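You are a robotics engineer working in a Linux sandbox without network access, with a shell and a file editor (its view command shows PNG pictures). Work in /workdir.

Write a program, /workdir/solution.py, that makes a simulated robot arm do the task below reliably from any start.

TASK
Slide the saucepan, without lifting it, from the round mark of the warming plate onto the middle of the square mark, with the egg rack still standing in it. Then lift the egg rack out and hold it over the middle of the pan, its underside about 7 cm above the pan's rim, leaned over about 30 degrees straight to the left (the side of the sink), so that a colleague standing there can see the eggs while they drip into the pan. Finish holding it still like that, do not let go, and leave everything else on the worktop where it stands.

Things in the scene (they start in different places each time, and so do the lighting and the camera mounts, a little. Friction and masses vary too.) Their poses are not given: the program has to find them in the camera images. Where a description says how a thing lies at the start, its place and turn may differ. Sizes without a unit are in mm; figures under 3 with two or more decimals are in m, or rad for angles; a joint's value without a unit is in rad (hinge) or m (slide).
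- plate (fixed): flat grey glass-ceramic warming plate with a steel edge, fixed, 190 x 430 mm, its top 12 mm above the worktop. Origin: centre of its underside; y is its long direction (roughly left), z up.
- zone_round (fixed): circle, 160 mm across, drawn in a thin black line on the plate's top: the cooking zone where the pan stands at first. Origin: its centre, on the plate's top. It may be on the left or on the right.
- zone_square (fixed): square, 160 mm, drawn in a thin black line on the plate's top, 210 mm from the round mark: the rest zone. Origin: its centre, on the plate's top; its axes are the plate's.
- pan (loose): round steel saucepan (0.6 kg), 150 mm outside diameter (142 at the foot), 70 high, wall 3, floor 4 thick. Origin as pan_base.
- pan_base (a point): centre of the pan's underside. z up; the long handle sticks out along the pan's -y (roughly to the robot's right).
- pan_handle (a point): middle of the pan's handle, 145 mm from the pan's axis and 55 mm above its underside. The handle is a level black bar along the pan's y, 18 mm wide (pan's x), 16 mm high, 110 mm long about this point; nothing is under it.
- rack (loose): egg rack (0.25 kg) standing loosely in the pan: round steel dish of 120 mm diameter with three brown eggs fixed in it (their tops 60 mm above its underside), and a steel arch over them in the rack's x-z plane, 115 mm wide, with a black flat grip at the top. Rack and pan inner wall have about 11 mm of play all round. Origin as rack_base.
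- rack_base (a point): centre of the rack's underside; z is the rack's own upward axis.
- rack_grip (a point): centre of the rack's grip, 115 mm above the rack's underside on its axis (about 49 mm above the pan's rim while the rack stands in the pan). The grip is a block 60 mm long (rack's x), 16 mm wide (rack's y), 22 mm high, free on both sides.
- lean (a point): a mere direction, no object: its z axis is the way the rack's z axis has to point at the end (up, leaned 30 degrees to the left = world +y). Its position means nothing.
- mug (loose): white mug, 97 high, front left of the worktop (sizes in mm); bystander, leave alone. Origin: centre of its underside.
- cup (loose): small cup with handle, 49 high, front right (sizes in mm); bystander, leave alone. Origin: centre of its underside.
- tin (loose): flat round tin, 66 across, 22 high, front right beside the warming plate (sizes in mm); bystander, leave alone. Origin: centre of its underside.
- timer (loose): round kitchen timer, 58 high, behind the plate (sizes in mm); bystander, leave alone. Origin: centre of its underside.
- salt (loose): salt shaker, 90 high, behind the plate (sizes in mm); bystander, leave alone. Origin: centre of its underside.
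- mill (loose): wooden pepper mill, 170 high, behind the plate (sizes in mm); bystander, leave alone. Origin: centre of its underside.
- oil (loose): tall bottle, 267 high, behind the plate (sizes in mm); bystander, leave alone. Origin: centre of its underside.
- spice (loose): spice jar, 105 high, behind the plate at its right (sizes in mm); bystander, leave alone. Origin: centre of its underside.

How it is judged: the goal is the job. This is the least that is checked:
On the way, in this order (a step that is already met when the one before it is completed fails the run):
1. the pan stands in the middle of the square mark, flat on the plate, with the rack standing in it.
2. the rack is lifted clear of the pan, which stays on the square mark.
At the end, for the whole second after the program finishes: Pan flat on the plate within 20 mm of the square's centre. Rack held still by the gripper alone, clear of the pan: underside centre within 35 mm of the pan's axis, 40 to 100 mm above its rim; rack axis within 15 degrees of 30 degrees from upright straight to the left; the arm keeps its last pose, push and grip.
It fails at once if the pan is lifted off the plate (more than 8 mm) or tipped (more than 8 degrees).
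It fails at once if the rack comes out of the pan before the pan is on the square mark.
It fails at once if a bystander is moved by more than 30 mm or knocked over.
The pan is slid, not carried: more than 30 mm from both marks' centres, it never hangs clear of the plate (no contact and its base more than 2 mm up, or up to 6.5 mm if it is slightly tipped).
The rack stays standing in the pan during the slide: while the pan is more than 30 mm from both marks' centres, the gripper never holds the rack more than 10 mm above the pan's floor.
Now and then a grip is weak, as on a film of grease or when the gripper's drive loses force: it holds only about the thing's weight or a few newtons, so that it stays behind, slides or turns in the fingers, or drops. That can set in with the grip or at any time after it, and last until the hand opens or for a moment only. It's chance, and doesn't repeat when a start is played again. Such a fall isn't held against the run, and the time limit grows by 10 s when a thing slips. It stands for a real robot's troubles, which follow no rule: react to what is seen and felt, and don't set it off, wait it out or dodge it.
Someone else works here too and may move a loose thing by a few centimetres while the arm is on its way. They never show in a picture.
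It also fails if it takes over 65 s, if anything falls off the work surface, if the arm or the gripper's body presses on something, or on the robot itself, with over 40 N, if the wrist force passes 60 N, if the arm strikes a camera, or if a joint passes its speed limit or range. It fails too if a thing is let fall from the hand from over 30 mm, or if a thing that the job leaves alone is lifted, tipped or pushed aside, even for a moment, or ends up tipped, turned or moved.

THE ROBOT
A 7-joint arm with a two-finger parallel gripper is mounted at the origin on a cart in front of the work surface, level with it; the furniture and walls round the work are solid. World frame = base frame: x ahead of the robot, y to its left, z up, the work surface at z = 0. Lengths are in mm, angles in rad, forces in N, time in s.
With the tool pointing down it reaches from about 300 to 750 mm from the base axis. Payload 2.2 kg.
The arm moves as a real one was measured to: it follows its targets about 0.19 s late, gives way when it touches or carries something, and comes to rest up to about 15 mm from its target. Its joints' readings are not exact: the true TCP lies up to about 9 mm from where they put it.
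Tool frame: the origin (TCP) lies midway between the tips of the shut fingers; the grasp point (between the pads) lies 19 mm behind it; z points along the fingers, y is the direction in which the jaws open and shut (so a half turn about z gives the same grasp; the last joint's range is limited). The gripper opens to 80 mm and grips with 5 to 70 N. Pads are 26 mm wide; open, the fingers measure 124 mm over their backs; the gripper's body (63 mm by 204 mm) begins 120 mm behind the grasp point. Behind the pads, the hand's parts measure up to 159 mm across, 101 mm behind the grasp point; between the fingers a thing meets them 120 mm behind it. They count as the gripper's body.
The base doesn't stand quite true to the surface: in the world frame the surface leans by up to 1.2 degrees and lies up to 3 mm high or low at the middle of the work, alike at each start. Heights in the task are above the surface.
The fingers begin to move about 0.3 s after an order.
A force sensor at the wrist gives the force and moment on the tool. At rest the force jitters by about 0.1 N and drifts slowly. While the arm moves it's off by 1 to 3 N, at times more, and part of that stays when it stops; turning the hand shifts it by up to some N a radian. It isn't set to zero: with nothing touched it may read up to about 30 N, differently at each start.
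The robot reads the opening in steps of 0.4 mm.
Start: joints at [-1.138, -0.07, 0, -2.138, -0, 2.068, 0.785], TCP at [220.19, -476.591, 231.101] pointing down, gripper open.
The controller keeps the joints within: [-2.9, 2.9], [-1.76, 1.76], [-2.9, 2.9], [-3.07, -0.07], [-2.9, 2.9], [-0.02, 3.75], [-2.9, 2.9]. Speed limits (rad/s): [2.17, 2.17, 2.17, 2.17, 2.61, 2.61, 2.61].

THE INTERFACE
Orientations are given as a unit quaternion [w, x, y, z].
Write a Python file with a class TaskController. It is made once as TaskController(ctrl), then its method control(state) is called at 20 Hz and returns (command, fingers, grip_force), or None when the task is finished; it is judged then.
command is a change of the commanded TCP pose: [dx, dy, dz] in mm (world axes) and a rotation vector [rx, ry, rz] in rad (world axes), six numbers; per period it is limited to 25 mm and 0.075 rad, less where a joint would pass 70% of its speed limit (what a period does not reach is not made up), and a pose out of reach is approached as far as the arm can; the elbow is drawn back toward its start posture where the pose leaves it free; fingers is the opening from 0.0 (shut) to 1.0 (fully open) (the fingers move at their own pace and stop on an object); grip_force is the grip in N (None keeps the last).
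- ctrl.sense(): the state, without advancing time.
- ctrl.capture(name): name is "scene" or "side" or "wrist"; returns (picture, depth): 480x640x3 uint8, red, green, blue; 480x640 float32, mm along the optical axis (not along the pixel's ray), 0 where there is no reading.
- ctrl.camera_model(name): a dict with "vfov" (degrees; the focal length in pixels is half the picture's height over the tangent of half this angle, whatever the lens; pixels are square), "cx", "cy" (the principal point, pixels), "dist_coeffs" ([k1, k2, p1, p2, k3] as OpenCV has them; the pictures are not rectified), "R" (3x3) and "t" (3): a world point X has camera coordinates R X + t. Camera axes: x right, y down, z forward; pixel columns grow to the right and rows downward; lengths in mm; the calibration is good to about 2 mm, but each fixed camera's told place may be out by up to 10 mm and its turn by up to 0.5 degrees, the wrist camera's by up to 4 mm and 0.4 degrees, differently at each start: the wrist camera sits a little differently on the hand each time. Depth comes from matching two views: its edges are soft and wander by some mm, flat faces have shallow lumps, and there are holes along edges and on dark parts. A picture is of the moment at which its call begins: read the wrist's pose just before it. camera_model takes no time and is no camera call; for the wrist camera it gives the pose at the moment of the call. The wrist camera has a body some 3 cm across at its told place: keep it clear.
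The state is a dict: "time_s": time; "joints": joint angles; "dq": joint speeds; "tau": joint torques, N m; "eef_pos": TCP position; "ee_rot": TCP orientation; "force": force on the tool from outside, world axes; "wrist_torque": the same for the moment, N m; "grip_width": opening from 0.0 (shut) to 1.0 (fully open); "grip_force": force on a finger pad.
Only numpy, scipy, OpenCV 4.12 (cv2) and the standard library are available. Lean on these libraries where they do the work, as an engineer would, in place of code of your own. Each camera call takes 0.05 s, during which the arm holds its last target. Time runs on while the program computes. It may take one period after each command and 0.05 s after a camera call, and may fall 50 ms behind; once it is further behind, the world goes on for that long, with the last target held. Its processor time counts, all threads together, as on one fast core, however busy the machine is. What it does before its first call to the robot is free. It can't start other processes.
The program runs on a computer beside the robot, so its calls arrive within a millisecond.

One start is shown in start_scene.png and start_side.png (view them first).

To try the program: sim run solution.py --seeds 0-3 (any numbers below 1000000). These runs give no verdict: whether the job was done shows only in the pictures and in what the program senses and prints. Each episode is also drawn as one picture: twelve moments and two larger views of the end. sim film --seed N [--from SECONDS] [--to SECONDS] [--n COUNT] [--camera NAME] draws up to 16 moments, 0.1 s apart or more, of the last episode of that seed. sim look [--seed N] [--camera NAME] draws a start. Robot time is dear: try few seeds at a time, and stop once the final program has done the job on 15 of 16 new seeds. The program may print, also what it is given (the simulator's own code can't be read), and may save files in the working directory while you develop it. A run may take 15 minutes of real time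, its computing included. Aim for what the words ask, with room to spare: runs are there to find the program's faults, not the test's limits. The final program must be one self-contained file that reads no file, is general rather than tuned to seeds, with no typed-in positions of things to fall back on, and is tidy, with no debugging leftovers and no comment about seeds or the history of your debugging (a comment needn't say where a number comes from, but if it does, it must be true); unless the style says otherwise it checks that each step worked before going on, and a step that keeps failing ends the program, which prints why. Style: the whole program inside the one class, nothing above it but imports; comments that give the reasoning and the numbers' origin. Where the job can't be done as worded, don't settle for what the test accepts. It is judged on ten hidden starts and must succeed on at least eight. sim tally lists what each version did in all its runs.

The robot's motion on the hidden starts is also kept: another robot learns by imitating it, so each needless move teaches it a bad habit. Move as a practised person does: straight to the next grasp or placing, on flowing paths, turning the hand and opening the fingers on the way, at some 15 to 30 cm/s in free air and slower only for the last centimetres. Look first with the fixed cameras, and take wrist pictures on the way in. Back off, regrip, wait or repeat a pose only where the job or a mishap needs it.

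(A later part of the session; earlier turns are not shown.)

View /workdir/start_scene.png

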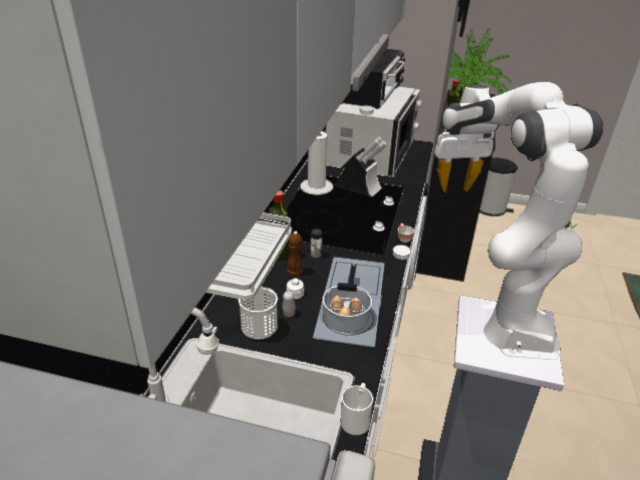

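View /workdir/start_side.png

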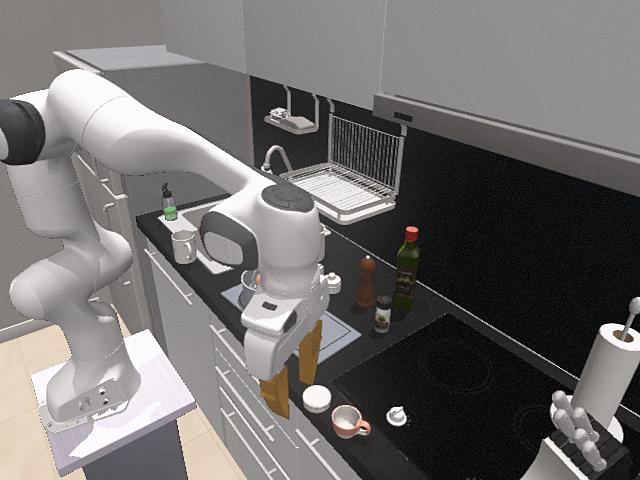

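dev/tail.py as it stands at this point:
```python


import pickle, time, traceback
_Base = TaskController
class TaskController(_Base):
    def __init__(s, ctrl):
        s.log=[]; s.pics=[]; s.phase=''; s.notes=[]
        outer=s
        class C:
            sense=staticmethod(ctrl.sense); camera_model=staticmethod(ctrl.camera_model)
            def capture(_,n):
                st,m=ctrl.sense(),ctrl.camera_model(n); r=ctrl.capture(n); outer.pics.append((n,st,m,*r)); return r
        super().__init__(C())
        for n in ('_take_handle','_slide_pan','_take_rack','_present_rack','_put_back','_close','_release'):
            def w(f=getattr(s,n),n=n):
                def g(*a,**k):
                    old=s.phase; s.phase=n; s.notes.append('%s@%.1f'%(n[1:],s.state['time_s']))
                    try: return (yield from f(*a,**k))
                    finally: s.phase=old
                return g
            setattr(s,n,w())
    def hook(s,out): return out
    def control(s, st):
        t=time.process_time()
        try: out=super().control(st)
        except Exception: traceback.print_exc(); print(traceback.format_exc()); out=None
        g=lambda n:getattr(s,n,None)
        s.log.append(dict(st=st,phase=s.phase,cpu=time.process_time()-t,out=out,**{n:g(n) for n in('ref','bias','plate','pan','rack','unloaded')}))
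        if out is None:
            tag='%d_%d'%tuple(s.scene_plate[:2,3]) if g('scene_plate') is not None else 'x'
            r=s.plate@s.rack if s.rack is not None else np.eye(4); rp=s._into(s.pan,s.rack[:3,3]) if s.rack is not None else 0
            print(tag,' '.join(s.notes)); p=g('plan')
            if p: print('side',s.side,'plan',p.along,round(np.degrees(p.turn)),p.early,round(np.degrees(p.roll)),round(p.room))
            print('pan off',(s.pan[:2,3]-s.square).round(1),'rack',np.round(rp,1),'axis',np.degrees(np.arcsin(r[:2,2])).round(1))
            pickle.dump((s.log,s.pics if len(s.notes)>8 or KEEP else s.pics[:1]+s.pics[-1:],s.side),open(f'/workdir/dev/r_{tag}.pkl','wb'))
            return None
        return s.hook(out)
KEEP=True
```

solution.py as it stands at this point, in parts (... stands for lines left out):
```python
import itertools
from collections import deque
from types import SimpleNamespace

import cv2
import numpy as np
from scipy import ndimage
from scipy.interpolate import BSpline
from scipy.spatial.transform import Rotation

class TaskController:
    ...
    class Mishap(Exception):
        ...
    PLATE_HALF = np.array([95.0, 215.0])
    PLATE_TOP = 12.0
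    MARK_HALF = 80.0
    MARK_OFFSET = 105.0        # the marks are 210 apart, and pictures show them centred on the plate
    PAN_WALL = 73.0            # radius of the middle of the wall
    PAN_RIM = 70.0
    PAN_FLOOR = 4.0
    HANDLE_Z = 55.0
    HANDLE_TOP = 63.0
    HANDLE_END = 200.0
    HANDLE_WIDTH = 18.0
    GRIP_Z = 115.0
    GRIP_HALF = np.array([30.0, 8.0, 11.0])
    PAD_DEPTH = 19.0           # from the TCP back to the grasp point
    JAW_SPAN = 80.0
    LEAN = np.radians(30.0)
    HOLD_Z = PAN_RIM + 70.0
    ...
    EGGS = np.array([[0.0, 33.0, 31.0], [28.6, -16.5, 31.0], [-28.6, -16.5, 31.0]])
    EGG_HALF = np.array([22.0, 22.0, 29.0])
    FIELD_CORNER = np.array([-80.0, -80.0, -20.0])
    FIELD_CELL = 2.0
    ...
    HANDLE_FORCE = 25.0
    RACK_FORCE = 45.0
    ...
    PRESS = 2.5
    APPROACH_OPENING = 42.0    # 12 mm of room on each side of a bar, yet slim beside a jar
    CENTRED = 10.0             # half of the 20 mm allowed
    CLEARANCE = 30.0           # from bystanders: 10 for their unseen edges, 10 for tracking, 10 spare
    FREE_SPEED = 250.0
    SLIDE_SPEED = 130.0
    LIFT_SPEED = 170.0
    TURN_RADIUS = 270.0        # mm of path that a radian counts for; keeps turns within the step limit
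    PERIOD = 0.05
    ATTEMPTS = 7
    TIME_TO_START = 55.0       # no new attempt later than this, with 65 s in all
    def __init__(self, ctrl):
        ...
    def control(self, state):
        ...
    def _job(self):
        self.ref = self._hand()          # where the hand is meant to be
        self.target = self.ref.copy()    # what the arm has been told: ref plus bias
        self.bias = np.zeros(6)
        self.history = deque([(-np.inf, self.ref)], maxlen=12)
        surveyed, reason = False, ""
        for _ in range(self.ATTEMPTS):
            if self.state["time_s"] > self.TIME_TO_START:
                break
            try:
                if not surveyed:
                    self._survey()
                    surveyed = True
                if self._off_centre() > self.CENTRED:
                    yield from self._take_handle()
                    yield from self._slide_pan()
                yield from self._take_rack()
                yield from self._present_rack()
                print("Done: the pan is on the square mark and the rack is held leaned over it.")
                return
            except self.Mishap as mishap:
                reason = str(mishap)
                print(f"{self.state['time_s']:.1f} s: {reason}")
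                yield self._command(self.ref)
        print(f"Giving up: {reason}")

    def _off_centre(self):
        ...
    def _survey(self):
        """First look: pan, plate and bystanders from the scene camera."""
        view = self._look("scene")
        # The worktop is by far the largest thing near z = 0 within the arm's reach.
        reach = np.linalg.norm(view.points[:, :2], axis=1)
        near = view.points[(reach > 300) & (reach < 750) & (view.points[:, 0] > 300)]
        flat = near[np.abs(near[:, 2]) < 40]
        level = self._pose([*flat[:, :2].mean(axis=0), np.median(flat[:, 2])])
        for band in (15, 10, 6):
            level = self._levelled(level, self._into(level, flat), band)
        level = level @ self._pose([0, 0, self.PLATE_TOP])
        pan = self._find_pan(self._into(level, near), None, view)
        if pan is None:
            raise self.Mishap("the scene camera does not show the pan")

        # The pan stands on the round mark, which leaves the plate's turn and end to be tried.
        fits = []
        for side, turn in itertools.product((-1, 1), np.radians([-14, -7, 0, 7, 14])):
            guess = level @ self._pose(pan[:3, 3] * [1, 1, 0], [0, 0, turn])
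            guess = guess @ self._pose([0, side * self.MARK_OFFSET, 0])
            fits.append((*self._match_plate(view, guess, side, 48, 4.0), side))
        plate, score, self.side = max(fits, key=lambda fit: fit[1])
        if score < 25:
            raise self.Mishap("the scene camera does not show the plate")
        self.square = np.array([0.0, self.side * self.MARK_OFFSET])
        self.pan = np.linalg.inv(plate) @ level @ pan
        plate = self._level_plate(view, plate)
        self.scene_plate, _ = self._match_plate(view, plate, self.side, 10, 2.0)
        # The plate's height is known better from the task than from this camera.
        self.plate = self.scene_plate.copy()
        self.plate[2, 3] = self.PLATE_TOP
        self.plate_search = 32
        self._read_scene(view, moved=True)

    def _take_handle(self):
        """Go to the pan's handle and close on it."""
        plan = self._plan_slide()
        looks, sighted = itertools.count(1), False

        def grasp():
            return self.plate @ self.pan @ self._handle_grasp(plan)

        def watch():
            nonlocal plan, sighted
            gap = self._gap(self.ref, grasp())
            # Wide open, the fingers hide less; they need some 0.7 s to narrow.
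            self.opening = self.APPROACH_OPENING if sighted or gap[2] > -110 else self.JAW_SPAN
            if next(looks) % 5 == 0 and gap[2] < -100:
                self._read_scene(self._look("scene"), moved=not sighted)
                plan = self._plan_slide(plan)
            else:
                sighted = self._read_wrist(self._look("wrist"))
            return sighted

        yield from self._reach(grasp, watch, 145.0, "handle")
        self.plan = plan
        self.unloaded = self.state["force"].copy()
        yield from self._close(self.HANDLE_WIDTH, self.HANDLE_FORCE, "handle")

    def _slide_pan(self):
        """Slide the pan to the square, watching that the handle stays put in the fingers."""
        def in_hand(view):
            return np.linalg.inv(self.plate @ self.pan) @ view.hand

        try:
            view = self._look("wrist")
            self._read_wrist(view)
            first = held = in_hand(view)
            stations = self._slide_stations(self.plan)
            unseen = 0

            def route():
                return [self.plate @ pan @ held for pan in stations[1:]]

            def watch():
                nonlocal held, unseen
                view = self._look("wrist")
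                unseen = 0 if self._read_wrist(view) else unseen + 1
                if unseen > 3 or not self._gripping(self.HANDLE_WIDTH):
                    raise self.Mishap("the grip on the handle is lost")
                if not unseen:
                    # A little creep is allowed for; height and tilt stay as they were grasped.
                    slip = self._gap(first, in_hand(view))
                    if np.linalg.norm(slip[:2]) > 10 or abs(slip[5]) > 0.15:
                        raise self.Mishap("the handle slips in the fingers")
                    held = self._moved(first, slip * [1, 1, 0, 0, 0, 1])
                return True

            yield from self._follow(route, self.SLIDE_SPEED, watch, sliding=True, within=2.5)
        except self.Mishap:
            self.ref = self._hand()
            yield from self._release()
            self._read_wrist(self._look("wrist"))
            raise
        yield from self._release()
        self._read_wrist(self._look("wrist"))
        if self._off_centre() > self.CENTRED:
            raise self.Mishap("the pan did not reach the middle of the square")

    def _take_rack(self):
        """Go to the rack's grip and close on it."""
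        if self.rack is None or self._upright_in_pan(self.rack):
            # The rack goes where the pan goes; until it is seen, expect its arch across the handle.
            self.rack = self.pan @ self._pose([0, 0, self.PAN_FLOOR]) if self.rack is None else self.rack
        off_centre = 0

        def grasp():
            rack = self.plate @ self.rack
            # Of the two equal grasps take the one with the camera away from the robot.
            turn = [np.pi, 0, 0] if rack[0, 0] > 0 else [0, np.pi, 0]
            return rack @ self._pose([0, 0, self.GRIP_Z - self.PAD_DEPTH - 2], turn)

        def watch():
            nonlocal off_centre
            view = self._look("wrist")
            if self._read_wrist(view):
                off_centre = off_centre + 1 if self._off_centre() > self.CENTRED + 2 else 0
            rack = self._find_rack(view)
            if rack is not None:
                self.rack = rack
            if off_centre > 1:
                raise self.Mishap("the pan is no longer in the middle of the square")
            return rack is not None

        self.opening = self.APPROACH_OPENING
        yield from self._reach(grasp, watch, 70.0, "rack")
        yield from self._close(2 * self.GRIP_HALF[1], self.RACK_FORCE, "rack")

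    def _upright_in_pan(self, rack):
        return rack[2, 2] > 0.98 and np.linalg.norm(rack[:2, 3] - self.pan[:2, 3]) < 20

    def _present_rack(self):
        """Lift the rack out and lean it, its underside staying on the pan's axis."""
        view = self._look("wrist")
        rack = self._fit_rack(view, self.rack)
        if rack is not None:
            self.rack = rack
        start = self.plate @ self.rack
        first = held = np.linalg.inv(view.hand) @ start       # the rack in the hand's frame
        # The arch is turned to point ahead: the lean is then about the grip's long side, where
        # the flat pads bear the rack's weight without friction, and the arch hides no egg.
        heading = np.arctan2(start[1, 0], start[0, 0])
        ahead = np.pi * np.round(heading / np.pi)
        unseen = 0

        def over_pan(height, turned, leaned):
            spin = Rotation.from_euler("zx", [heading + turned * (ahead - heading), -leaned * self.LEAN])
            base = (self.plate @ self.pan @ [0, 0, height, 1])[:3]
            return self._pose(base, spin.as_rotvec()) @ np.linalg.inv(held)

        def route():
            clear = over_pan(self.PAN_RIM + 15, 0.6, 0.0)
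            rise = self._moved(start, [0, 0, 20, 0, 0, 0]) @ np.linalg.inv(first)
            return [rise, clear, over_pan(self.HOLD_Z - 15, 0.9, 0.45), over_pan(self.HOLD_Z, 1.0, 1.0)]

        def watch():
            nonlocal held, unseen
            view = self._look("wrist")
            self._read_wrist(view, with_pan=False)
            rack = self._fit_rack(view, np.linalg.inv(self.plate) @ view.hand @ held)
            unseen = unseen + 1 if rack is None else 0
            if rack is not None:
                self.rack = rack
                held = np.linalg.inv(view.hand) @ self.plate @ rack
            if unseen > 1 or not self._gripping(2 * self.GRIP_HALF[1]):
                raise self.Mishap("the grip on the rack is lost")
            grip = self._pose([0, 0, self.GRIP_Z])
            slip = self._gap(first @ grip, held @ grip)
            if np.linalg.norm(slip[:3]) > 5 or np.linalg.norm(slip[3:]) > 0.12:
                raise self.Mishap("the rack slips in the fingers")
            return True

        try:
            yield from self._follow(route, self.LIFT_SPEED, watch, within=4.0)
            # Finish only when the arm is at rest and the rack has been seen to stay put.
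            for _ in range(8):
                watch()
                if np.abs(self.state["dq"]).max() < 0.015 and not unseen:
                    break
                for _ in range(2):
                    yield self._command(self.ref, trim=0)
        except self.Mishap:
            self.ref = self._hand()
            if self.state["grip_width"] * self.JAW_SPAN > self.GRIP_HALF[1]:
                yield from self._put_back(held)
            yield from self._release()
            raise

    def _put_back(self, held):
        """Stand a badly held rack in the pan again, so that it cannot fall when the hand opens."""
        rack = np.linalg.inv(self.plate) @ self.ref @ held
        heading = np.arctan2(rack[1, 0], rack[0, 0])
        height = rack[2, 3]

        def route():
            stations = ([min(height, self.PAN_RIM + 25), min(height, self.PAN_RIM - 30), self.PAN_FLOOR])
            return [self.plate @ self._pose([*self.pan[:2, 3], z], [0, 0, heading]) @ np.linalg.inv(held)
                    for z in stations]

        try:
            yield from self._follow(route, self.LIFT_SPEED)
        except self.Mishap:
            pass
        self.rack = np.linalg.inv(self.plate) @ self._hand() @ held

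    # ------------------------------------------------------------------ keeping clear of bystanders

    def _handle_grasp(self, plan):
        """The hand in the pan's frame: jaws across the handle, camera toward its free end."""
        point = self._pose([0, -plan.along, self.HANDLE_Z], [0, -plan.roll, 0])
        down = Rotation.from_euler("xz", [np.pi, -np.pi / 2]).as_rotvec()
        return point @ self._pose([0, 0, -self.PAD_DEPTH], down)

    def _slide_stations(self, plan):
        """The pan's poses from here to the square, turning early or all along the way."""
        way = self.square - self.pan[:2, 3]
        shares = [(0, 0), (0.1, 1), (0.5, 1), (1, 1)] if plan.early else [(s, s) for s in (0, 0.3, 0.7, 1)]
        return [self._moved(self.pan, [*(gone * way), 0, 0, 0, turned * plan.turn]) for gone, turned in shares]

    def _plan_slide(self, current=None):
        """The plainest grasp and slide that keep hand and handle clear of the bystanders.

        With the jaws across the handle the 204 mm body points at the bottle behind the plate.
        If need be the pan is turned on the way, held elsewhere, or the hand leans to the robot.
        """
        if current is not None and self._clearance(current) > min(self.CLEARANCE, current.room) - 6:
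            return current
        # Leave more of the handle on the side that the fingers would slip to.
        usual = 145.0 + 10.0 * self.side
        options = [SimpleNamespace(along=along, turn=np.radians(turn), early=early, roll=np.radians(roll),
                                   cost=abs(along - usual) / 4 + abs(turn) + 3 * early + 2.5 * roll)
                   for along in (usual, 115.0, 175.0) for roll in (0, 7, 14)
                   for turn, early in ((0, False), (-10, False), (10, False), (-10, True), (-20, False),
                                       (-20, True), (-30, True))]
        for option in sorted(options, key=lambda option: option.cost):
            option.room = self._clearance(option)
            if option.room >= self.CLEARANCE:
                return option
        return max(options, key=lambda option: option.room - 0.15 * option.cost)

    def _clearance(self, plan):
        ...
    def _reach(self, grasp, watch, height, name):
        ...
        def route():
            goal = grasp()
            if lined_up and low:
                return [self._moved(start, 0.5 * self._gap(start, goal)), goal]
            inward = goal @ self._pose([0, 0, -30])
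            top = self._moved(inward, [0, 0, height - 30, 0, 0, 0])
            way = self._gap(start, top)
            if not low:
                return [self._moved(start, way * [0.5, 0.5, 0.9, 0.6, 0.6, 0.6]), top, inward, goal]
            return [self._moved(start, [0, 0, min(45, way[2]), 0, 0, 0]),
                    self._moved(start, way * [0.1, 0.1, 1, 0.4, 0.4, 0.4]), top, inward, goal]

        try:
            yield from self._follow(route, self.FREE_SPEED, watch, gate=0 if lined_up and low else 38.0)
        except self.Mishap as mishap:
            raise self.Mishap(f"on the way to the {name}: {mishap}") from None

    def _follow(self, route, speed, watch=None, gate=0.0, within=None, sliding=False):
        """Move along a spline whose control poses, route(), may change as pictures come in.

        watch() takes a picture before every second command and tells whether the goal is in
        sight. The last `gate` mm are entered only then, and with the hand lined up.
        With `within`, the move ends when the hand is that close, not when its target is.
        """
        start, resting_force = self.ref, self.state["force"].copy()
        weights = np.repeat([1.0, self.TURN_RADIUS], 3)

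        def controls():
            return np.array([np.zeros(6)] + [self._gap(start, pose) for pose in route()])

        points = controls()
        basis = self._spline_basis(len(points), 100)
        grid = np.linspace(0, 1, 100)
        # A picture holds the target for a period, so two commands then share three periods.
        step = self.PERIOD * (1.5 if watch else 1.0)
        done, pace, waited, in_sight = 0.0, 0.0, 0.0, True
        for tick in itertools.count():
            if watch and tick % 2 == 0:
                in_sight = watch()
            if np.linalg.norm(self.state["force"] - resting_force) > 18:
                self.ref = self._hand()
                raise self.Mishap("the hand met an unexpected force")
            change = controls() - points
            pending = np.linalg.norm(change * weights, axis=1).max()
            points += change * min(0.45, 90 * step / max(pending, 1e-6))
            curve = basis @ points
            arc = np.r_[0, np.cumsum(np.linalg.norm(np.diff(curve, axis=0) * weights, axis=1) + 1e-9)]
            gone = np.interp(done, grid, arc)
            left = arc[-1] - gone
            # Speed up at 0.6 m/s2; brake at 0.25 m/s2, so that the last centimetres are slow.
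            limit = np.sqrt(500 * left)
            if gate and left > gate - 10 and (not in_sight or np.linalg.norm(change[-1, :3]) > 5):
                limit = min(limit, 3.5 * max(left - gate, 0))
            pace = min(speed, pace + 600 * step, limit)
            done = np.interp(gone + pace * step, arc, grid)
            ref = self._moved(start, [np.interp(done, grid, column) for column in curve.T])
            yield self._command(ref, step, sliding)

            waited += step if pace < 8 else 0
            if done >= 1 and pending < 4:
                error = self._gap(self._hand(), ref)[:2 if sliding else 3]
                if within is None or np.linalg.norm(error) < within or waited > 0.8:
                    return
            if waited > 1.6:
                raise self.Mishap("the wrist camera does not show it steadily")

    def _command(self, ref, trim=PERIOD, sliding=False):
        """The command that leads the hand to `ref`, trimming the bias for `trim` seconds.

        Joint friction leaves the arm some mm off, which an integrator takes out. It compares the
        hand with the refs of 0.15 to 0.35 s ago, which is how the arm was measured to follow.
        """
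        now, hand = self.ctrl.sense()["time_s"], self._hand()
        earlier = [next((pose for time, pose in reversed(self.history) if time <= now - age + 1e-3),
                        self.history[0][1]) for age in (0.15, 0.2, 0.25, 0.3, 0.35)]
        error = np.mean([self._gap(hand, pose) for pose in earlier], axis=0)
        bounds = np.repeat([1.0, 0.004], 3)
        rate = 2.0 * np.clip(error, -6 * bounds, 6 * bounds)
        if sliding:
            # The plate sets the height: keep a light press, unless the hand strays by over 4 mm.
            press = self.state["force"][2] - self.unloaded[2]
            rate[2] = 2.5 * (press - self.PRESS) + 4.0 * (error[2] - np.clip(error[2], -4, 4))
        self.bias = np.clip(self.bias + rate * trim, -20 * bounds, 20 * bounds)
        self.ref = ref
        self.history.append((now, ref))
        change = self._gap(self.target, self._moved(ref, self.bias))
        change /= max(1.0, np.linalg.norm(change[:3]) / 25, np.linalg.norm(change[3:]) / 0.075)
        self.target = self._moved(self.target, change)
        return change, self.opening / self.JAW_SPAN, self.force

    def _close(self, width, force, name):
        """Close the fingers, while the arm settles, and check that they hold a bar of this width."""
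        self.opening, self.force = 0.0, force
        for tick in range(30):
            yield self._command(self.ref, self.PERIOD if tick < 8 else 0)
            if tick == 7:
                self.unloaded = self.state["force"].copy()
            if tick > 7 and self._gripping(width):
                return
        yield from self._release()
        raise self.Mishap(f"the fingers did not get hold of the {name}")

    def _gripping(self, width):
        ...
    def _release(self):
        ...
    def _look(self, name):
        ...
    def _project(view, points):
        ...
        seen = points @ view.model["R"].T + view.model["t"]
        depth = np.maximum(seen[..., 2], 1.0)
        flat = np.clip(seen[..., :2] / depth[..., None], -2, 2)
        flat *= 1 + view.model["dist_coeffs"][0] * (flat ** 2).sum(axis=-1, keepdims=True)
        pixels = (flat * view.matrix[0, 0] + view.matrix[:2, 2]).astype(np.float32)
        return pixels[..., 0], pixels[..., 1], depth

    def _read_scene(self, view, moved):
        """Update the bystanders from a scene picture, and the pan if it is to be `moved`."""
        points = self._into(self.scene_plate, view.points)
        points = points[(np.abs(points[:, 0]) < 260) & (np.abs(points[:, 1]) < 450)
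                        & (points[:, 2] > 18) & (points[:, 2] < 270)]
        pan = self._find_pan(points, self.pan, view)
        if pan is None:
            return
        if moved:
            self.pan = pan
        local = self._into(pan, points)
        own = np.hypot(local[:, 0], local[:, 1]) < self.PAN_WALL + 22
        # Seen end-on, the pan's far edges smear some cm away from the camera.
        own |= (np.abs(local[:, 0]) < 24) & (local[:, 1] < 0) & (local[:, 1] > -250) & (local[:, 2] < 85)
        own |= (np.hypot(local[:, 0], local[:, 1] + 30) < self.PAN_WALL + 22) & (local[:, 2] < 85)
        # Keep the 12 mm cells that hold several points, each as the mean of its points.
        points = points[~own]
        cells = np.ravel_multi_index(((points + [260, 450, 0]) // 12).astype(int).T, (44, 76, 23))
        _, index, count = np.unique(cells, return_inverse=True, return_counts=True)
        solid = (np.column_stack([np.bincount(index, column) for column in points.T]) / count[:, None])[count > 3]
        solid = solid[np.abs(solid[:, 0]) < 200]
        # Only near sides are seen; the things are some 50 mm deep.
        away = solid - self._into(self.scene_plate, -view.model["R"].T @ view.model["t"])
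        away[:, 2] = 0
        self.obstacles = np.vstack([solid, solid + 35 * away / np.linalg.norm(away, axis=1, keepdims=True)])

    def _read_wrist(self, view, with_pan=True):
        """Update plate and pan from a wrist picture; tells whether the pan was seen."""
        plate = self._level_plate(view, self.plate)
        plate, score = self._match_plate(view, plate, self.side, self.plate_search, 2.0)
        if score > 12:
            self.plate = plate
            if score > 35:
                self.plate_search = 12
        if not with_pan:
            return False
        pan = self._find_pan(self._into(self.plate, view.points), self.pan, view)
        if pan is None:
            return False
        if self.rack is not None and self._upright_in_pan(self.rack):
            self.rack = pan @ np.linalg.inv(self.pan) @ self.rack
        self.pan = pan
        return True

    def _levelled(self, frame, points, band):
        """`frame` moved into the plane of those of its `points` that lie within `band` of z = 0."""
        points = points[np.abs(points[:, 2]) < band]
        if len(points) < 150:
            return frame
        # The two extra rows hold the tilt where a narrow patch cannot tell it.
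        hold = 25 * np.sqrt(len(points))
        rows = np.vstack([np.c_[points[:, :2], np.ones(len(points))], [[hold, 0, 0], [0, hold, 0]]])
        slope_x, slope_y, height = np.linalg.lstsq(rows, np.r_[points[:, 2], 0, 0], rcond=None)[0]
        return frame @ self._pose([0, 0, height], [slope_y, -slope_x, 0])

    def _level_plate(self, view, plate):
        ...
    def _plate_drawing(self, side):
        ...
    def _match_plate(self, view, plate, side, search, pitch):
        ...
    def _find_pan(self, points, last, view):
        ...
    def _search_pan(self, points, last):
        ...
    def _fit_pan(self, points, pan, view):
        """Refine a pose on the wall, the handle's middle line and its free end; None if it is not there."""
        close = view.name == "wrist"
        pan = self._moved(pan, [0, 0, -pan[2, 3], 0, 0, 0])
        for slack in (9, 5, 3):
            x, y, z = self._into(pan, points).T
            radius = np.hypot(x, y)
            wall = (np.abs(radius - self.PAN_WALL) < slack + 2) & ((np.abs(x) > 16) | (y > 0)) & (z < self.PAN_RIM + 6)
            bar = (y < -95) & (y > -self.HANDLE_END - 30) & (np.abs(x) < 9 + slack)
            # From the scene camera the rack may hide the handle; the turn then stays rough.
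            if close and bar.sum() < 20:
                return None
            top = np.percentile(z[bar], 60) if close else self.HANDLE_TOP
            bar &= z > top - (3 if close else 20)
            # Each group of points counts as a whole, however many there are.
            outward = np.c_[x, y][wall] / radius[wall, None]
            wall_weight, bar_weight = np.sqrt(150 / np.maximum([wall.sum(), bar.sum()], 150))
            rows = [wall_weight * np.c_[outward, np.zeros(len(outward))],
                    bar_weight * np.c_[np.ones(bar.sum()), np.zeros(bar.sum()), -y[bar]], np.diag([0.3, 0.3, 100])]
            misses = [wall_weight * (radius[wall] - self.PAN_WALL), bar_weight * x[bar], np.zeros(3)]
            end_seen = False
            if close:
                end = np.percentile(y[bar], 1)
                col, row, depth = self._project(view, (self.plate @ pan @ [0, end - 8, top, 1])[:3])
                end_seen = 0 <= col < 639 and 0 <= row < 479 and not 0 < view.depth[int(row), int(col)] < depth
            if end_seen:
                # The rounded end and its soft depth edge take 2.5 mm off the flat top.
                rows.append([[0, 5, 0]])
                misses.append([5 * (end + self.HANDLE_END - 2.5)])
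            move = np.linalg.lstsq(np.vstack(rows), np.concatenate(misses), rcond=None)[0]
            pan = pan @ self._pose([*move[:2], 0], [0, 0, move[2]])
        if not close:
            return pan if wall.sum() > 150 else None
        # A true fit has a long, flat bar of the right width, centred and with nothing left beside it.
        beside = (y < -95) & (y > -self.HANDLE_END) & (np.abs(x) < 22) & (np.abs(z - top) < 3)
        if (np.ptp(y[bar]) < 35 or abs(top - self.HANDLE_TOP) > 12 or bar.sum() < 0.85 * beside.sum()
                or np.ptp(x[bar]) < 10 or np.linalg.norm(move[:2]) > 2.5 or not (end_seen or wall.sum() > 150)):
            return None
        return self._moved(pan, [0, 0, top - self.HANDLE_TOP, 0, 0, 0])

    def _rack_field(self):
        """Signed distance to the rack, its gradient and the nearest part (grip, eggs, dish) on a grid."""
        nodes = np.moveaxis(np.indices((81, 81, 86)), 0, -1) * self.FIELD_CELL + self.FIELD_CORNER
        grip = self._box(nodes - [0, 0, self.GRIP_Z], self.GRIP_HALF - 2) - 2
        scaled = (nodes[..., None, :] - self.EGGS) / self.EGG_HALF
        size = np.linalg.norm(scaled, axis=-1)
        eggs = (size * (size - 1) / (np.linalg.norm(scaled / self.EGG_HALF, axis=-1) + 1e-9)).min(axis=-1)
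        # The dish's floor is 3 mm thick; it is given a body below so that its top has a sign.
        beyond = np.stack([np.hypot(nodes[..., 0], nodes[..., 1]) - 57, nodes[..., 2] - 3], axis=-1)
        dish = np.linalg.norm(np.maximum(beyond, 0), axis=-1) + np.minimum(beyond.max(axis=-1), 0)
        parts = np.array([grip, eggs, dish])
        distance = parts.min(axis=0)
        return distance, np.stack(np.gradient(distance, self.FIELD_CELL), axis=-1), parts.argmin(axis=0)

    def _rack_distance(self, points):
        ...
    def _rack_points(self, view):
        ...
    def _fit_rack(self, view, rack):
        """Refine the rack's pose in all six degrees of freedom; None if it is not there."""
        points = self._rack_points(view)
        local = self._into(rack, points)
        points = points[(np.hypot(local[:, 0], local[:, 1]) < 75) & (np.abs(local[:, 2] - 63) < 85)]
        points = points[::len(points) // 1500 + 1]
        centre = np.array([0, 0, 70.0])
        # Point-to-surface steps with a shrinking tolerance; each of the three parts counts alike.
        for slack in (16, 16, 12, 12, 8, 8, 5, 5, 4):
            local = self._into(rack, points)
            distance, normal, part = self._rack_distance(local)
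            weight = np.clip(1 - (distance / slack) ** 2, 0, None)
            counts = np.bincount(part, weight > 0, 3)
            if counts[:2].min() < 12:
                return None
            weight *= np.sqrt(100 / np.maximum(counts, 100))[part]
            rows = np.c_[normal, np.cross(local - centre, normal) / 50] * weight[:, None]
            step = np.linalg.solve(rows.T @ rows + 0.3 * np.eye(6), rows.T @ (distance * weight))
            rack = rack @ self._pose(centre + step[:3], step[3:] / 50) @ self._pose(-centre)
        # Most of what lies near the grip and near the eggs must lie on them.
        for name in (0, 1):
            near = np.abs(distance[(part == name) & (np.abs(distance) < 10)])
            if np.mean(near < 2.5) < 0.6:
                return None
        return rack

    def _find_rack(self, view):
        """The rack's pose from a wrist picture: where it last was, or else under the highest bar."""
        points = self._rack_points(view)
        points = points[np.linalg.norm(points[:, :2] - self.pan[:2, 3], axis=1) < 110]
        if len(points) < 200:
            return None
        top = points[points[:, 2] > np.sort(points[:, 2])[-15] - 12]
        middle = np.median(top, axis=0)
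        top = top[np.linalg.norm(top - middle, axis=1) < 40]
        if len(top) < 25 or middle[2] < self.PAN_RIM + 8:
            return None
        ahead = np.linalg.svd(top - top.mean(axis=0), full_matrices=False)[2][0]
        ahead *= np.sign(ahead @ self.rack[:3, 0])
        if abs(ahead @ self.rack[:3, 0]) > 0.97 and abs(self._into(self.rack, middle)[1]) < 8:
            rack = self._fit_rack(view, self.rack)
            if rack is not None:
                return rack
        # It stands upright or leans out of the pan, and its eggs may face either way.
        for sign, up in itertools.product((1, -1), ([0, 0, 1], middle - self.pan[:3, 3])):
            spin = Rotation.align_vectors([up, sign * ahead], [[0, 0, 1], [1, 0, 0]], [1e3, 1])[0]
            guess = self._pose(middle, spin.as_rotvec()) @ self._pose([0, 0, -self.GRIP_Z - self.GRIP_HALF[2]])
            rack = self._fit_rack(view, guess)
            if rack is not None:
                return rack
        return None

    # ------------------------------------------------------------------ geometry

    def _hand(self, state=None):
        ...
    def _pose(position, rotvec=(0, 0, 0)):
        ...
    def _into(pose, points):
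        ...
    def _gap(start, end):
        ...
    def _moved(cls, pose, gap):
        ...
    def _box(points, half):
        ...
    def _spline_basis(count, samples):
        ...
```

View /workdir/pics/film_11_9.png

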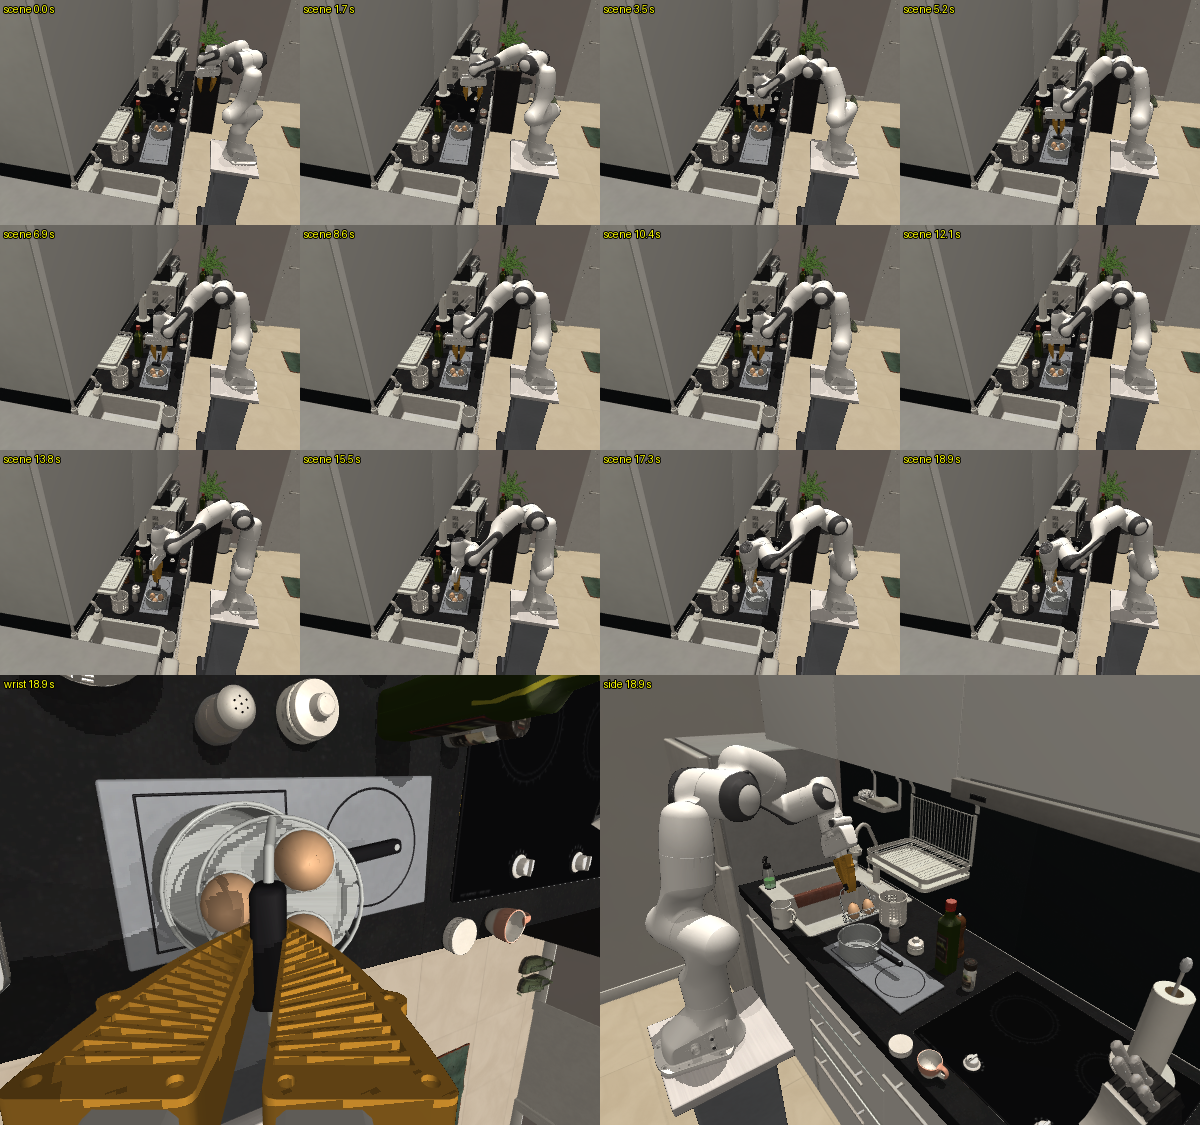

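```bash
cd /workdir; cat > dev/ed.py <<'E'
s=open('solution.py').read()
def rep(a,b):
    global s
    assert s.count(a)==1,(s.count(a),a)
    s=s.replace(a,b)
def between(a,b,new):
    global s
    i=s.index(a); j=s.index(b,i); s=s[:i]+new+s[j:]
def save(): open('solution.py','w').write(s)
E
python3 - <<'E'
exec(open('dev/ed.py').read())
between("    def _take_handle","    # ------------------------------------------------------------------ keeping clear",'''    def _take_handle(self):
        """Go to the pan's handle and close on it."""
        self.plan = self._plan_slide()
        looks, sighted = itertools.count(1), False

        def grasp():
            return self.plate @ self.pan @ self._handle_grasp(self.plan)

        def watch():
            nonlocal sighted
            above = self.ref[2, 3] - grasp()[2, 3]
            # Now and then, while still high up, see whether someone has moved a thing.
            if next(looks) % 5 == 0 and above > 100:
                self._read_scene(self._look("scene"), with_pan=not sighted)
            else:
                view = self._look("wrist")
                self._read_plate(view)
                sighted = self._read_pan(view)
            if above > 40:
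                self.plan = self._plan_slide(self.plan)
            # Wide open, the fingers hide less; they need some 0.7 s to narrow.
            if sighted or above < 110:
                self.opening = self.APPROACH_OPENING
            return sighted

        # From afar come in high enough to clear the rack; for a regrip a short hop will do.
        nearby = np.linalg.norm(self._gap(self.ref, grasp())[:3]) < 110
        yield from self._reach(grasp, watch, 60.0 if nearby else 145.0, "handle")
        yield from self._close(self.HANDLE_WIDTH, self.HANDLE_FORCE, "handle")

    def _slide_pan(self):
        """Slide the pan to the square, watching that the handle stays put in the fingers.

        The pads line the handle up better than the camera can measure it from so near, so
        pictures only tell how far along it the fingers are.
        """
        along, unseen = self.plan.along, 0

        def pan_in(hand):
            hand = np.linalg.inv(self.plate) @ hand
            pads = hand @ [0, 0, -self.PAD_DEPTH, 1]
            turn = np.arctan2(hand[0, 0], -hand[1, 0])
            return self._pose([*pads[:2], self.pan[2, 3]], [0, 0, turn]) @ self._pose([0, along, 0])

        def measure():
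            nonlocal along, unseen
            view = self._look("wrist")
            self._read_plate(view)
            x, y, z = self._into(self.plate @ pan_in(view.hand), view.points).T
            bar = y[(np.abs(x) < 12) & (np.abs(z - self.HANDLE_TOP) < 6) & (y < -along) & (y > -300)]
            unseen = unseen + 1 if len(bar) < 12 else 0
            if not unseen:
                along += self._end_error(bar)
            self.pan = pan_in(view.hand)
            return view.hand

        hand = measure()
        grasped_at, held = along, np.linalg.inv(self.plate @ self.pan) @ hand
        stations = self._slide_stations(self.plan)

        def route():
            crept = self._pose([0, grasped_at - along, 0])
            return [self.plate @ pan @ crept @ held for pan in stations[1:]]

        def watch():
            measure()
            if unseen > 1 or not self._gripping(self.HANDLE_WIDTH):
                raise self.Mishap("the grip on the handle is lost")
            if abs(along - grasped_at) > 10:
                raise self.Mishap("the handle slips in the fingers")
            return True

        self.rack = None
        try:
            yield from self._follow(route, self.SLIDE_SPEED, watch, sliding=True, within=5.0)
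        except self.Mishap:
            self._halt()
            yield from self._release()
            raise
        yield from self._release()
        self.pan = pan_in(self._hand())
        if self._off_centre() > self.CENTRED:
            raise self.Mishap("the pan did not reach the middle of the square")

    def _take_rack(self):
        """Go to the rack's grip and close on it, checking on the way that the pan stands right."""
        if self.rack is None:
            # Until it is seen, expect it in the middle of the pan with its arch across the handle.
            self.rack = self.pan @ self._pose([0, 0, self.PAN_FLOOR])
        seen_off = 0

        def grasp():
            rack = self.plate @ self.rack
            # Of the two equal grasps take the one with the camera away from the robot.
            turn = [np.pi, 0, 0] if rack[0, 0] > 0 else [0, np.pi, 0]
            return rack @ self._pose([0, 0, self.GRIP_Z - self.PAD_DEPTH - 2], turn)

        def watch():
            nonlocal seen_off
            view = self._look("wrist")
            self._read_plate(view)
            # The pan's centre is sure only once the camera looks down into it.
            if self._read_pan(view) and view.hand[2, 3] > self.PLATE_TOP + self.PAN_RIM + 20:
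                seen_off = seen_off + 1 if self._off_centre() > self.CENTRED else 0
            if seen_off > 2:
                raise self.Mishap("the pan is not in the middle of the square")
            rack = self._find_rack(view)
            if rack is not None:
                self.rack = rack
            return rack is not None

        self.opening = self.APPROACH_OPENING
        yield from self._reach(grasp, watch, 65.0, "rack")
        yield from self._close(2 * self.GRIP_HALF[1], self.RACK_FORCE, "rack")

    def _present_rack(self):
        """Lift the rack out and lean it, its underside staying on the pan's axis."""
        self.held = np.linalg.inv(self._hand()) @ self.plate @ self.rack    # the rack in the hand's frame
        self._track_rack(self._look("wrist"))
        grip = self._pose([0, 0, self.GRIP_Z])
        grasped, start, start_hand = self.held @ grip, self._hand() @ self.held, self._hand()
        # The arch is turned to point ahead: the lean is then about the grip's long side, where
        # the flat pads bear the rack's weight without friction, and the arch hides no egg.
        heading = np.arctan2(start[1, 0], start[0, 0])
        ahead = np.pi * np.round(heading / np.pi)
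        unseen = seen_off = 0

        def over_pan(height, turned, leaned):
            spin = Rotation.from_euler("zx", [heading + turned * (ahead - heading), -leaned * self.LEAN])
            base = (self.plate @ self.pan @ [0, 0, height, 1])[:3]
            return self._pose(base, spin.as_rotvec()) @ np.linalg.inv(self.held)

        def route():
            return [self._moved(start_hand, [0, 0, 20, 0, 0, 0]), over_pan(self.PAN_RIM + 10, 0.5, 0.0),
                    over_pan(self.HOLD_Z - 20, 0.8, 0.5), over_pan(self.HOLD_Z, 1.0, 1.0)]

        def watch():
            nonlocal unseen, seen_off
            view = self._look("wrist")
            self._read_plate(view)
            unseen = 0 if self._track_rack(view) else unseen + 1
            if unseen > 1 or not self._gripping(2 * self.GRIP_HALF[1]):
                raise self.Mishap("the grip on the rack is lost")
            slip = self._gap(grasped, self.held @ grip)
            if np.linalg.norm(slip[:3]) > 5 or np.linalg.norm(slip[3:]) > 0.12:
                raise self.Mishap("the rack slips in the fingers")
            if self.rack[2, 3] > self.HOLD_Z - 20 and self._read_pan(view):
                seen_off = seen_off + 1 if self._off_centre() > self.CENTRED + 4 else 0
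            if seen_off > 1:
                raise self.Mishap("the pan has left the middle of the square")
            return True

        try:
            yield from self._follow(route, self.LIFT_SPEED, watch, within=8.0)
            # Finish once the arm is at rest and the rack has just been seen in place.
            for _ in range(8):
                before = self._hand()
                for _ in range(2):
                    yield self._command(self.ref, trim=0)
                watch()
                if np.linalg.norm(self._gap(before, self._hand())[:3]) < 0.6 and not unseen:
                    break
        except self.Mishap:
            self._halt()
            yield from self._put_back()
            yield from self._release()
            raise

    def _track_rack(self, view):
        """Measure the rack where the hand should be holding it; tells whether it is there."""
        rack = self._fit_rack(view, np.linalg.inv(self.plate) @ view.hand @ self.held)
        if rack is not None:
            self.rack, self.held = rack, np.linalg.inv(view.hand) @ self.plate @ rack
        return rack is not None

    def _put_back(self):
        """Stand a badly held rack in the pan again, so that it cannot fall when the hand opens."""
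        rack = np.linalg.inv(self.plate) @ self.ref @ self.held
        turn = [0, 0, np.arctan2(rack[1, 0], rack[0, 0])]
        heights = np.minimum(rack[2, 3], [self.PAN_RIM + 20, self.PAN_RIM - 30, self.PAN_FLOOR])

        def route():
            return [self.plate @ self._pose([*self.pan[:2, 3], z], turn) @ np.linalg.inv(self.held)
                    for z in heights]

        def watch():
            if self.state["grip_width"] * self.JAW_SPAN < self.GRIP_HALF[1]:
                raise self.Mishap("the fingers are empty")
            self._track_rack(self._look("wrist"))
            return True

        # It has been set down, too, if it meets the pan early or has already left the fingers.
        if rack[2, 3] > self.PAN_FLOOR + 5:
            with suppress(self.Mishap):
                yield from self._follow(route, self.LIFT_SPEED, watch, within=8.0, guard=7.0)

''')
rep("from collections import deque\n","from collections import deque\nfrom contextlib import suppress\n")
rep("for along in (usual, 115.0, 175.0)","for along in (usual, 115.0, 170.0)")
rep("self._read_scene(view, moved=True)","self._read_scene(view, with_pan=True)")
rep('''    def _read_scene(self, view, moved):
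        """Update the bystanders from a scene picture, and the pan if it is to be `moved`."""''','''    def _read_scene(self, view, with_pan):
        """Update the bystanders from a scene picture, and if asked the pan."""''')
rep("        if moved:\n","        if with_pan:\n")
between("    def _read_wrist","    def _levelled",'''    def _read_plate(self, view):
        """Update the plate from a wrist picture, if enough of it shows."""
        plate = self._level_plate(view, self.plate)
        plate, score = self._match_plate(view, plate, self.side, self.plate_search, 2.0)
        if score > 12:
            self.plate = plate
        if score > 35:
            self.plate_search = 12

    def _read_pan(self, view):
        """Update the pan from a wrist picture; tells whether it was seen."""
        pan = self._find_pan(self._into(self.plate, view.points), self.pan, view)
        if pan is not None:
            self.pan = pan
        return pan is not None

''')
rep("""                # The rounded end and its soft depth edge take 2.5 mm off the flat top.
                rows.append([[0, 5, 0]])
                misses.append([5 * (end + self.HANDLE_END - 2.5)])""","""                rows.append([[0, 5, 0]])
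                misses.append([5 * self._end_error(y[bar])])""")
rep("""                end = np.percentile(y[bar], 1)
                col, row, depth = self._project(view, (self.plate @ pan @ [0, end - 8, top, 1])[:3])""","""                past_end = self.plate @ pan @ [0, np.percentile(y[bar], 1) - 8, top, 1]
                col, row, depth = self._project(view, past_end[:3])""")
rep("    def _rack_field(self):",'''    def _end_error(self, ys):
        """How far the handle's points, by their y in the pan's frame, stop short of its end."""
        # Its rounding and the soft depth edge take some 2 mm off the flat top.
        return np.percentile(ys, 1) + self.HANDLE_END - 2

    def _rack_field(self):''')
between("        # Most of what lies near the grip and near","    def _find_rack",'''        # The eggs alone would fit three ways, so all that lies at the grip's height must fit too.
        high = (local[:, 2] > self.GRIP_Z - 5) & (np.hypot(local[:, 0], local[:, 1]) < self.GRIP_HALF[0])
        for group in (high, (part == 1) & (np.abs(distance) < 10)):
            fitting = np.abs(distance[group]) < 2.5
            if fitting.sum() < max(12, 0.7 * len(fitting)):
                return None
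        return rack

''')
between("        points = self._rack_points(view)\n        points = points[np.linalg.norm","        # It stands upright",'''        rack = self._fit_rack(view, self.rack)
        if rack is not None:
            return rack
        points = self._rack_points(view)
        points = points[np.linalg.norm(points[:, :2] - self.pan[:2, 3], axis=1) < 110]
        if len(points) < 200:
            return None
        top = points[points[:, 2] > np.sort(points[:, 2])[-15] - 12]
        middle = np.median(top, axis=0)
        top = top[np.linalg.norm(top - middle, axis=1) < 40]
        if len(top) < 25 or middle[2] < self.PAN_RIM + 8:
            return None
        ahead = np.linalg.svd(top - top.mean(axis=0), full_matrices=False)[2][0]
        ahead *= np.sign(ahead @ self.rack[:3, 0])
''')
# motion
between("            return [self._moved(start, [0, 0, min(45","    def _follow",'''            return [self._moved(start, [0, 0, min(45, way[2]), 0, 0, 0]),
                    self._moved(start, way * [0.15, 0.15, 1, 0.45, 0.45, 0.45]), top, inward, goal]

        # The fingertips pass the top of a bar some 30 mm before the grasp; 8 N would tip the pan.
        try:
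            yield from self._follow(route, self.FREE_SPEED, watch, gate=0 if lined_up and low else 38.0, guard=7.0)
        except self.Mishap as mishap:
            raise self.Mishap(f"on the way to the {name}, {mishap}") from None

''')
rep("gate=0.0, within=None, sliding=False):","gate=0.0, within=None, guard=15.0, sliding=False):")
rep('''not when its target is.
''','''not when its target is.
        It stops if the force changes by more than `guard`, and faster than the sensor drifts.
''')
rep("""        weights = np.repeat([1.0, self.TURN_RADIUS], 3)

        def controls""","""
        def lengths(gaps):
            return np.maximum(np.linalg.norm(gaps[:, :3], axis=1),
                              np.linalg.norm(gaps[:, 3:], axis=1) * self.TURN_RADIUS)

        def controls""")
rep("""            if np.linalg.norm(self.state["force"] - resting_force) > 18:
                self.ref = self._hand()
""","""            resting_force += 0.7 * step * (self.state["force"] - resting_force)
            if np.linalg.norm(self.state["force"] - resting_force) > guard:
                self._halt()
""")
rep("np.linalg.norm(change * weights, axis=1).max()","lengths(change).max()")
rep("np.linalg.norm(np.diff(curve, axis=0) * weights, axis=1)","lengths(np.diff(curve, axis=0))")
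rep("""        bounds = np.repeat([1.0, 0.004], 3)
        rate = 2.0 * np.clip(error, -6 * bounds, 6 * bounds)""","""        # Along a fast move the error is mostly one of timing, which needs no trimming.
        velocity = self._gap(earlier[-1], earlier[0])[:3] / 0.2
        error[:3] -= velocity * (error[:3] @ velocity) / (velocity @ velocity + 80 ** 2)
        bounds = np.repeat([1.0, 0.004], 3)
        rate = 3.0 * np.clip(error, -8 * bounds, 8 * bounds)""")
rep("    def _close(self",'''    def _halt(self):
        """Stop where the hand is now, not where its target has run ahead to."""
        self.ref = self._hand()
        self.history = deque([(-np.inf, self.ref)], maxlen=12)

    def _close(self''')
rep("""        self.ref = self._hand()          # where the hand is meant to be
        self.target = self.ref.copy()    # what the arm has been told: ref plus bias
        self.bias = np.zeros(6)
        self.history = deque([(-np.inf, self.ref)], maxlen=12)
""","""        self._halt()                     # sets ref, the pose the hand is meant to have
        self.target = self.ref.copy()    # what the arm has been told: ref plus bias
        self.bias = np.zeros(6)
""")
save()
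t=open('dev/tail.py').read()
t=t.replace("""            pickle.dump((s.log,s.pics if len(s.notes)>8 or KEEP else s.pics[:1]+s.pics[-1:],s.side),open(f'/workdir/dev/r_{tag}.pkl','wb'))""",
"""            pickle.dump((s.log,[],s.side),open(f'/workdir/dev/r_{tag}.pkl','wb'))
            P=s.pics if len(s.notes)>7 or KEEP else s.pics[:1]+s.pics[-1:]
            for i in range(0,len(P),25): pickle.dump(P[i:i+25],open(f'/workdir/dev/q_{tag}_{i:03d}.pkl','wb'))""")
open('dev/tail.py','w').write(t)
E
df -h . | tail -1; cat solution.py dev/tail.py > dev/logged.py; sim run dev/logged.py --seeds 0,9,19,20
```

```text
/dev/vda        252G  2.6G   79G   4% /
seed 0: ran (13.45 s)
  peaks (forces smoothed over 0.04 s; joint_speed as a share of its limit): {'wrist_N': 4.55, 'joint_speed': 0.43}
  printed:
    Done: the pan is on the square mark and the rack is held leaned over it.
    484_47 take_handle@0.0 close@2.7 slide_pan@3.3 release@5.4 take_rack@5.8 close@8.3 present_rack@9.0
    side 1 plan 115.0 0 False 0 48
    pan off [-2.9  8.5] rack [  2.   -4.9 146.2] axis [-0.1 31.3]
seed 9: ran (12.7 s)
  peaks (forces smoothed over 0.04 s; joint_speed as a share of its limit): {'wrist_N': 4.42, 'joint_speed': 0.43}
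  printed:
    Done: the pan is on the square mark and the rack is held leaned over it.
    527_-6 take_handle@0.0 close@2.7 slide_pan@3.3 release@5.4 take_rack@5.8 close@8.3 present_rack@9.0
    side 1 plan 155.0 -10 False 0 42
    pan off [-1.1 10.8] rack [  6.    0.7 135.7] axis [ 0.4 30. ]
seed 19: ran (12.45 s)
  peaks (forces smoothed over 0.04 s; joint_speed as a share of its limit): {'wrist_N': 4.53, 'joint_speed': 0.44}
  printed:
    Done: the pan is on the square mark and the rack is held leaned over it.
    479_-53 take_handle@0.0 close@2.3 slide_pan@2.9 release@5.0 take_rack@5.5 close@8.1 present_rack@8.8
    side 1 plan 155.0 0 False 0 58
    pan off [ 2.7 10.2] rack [  3.8   2.3 136.5] axis [ 0.6 29.9]
seed 20: ran (12.85 s, 0.1 s of it while the program computed)
  peaks (forces smoothed over 0.04 s; joint_speed as a share of its limit): {'wrist_N': 3.75, 'joint_speed': 0.41}
  printed:
    Done: the pan is on the square mark and the rack is held leaned over it.
    476_-53 take_handle@0.0 close@3.0 slide_pan@3.5 release@5.5 take_rack@6.0 close@8.4 present_rack@9.1
    side -1 plan 135.0 0 False 0 85
    pan off [1.9 3.1] rack [ -5.7  -4.4 141.9] axis [ 0.1 30.5]
seed 0 drawn, picture: /workdir/pics/film_15_0.png
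seed 9 drawn, picture: /workdir/pics/film_15_9.png
seed 19 drawn, picture: /workdir/pics/film_15_19.png
seed 20 drawn, picture: /workdir/pics/film_15_20.png
4 run
```

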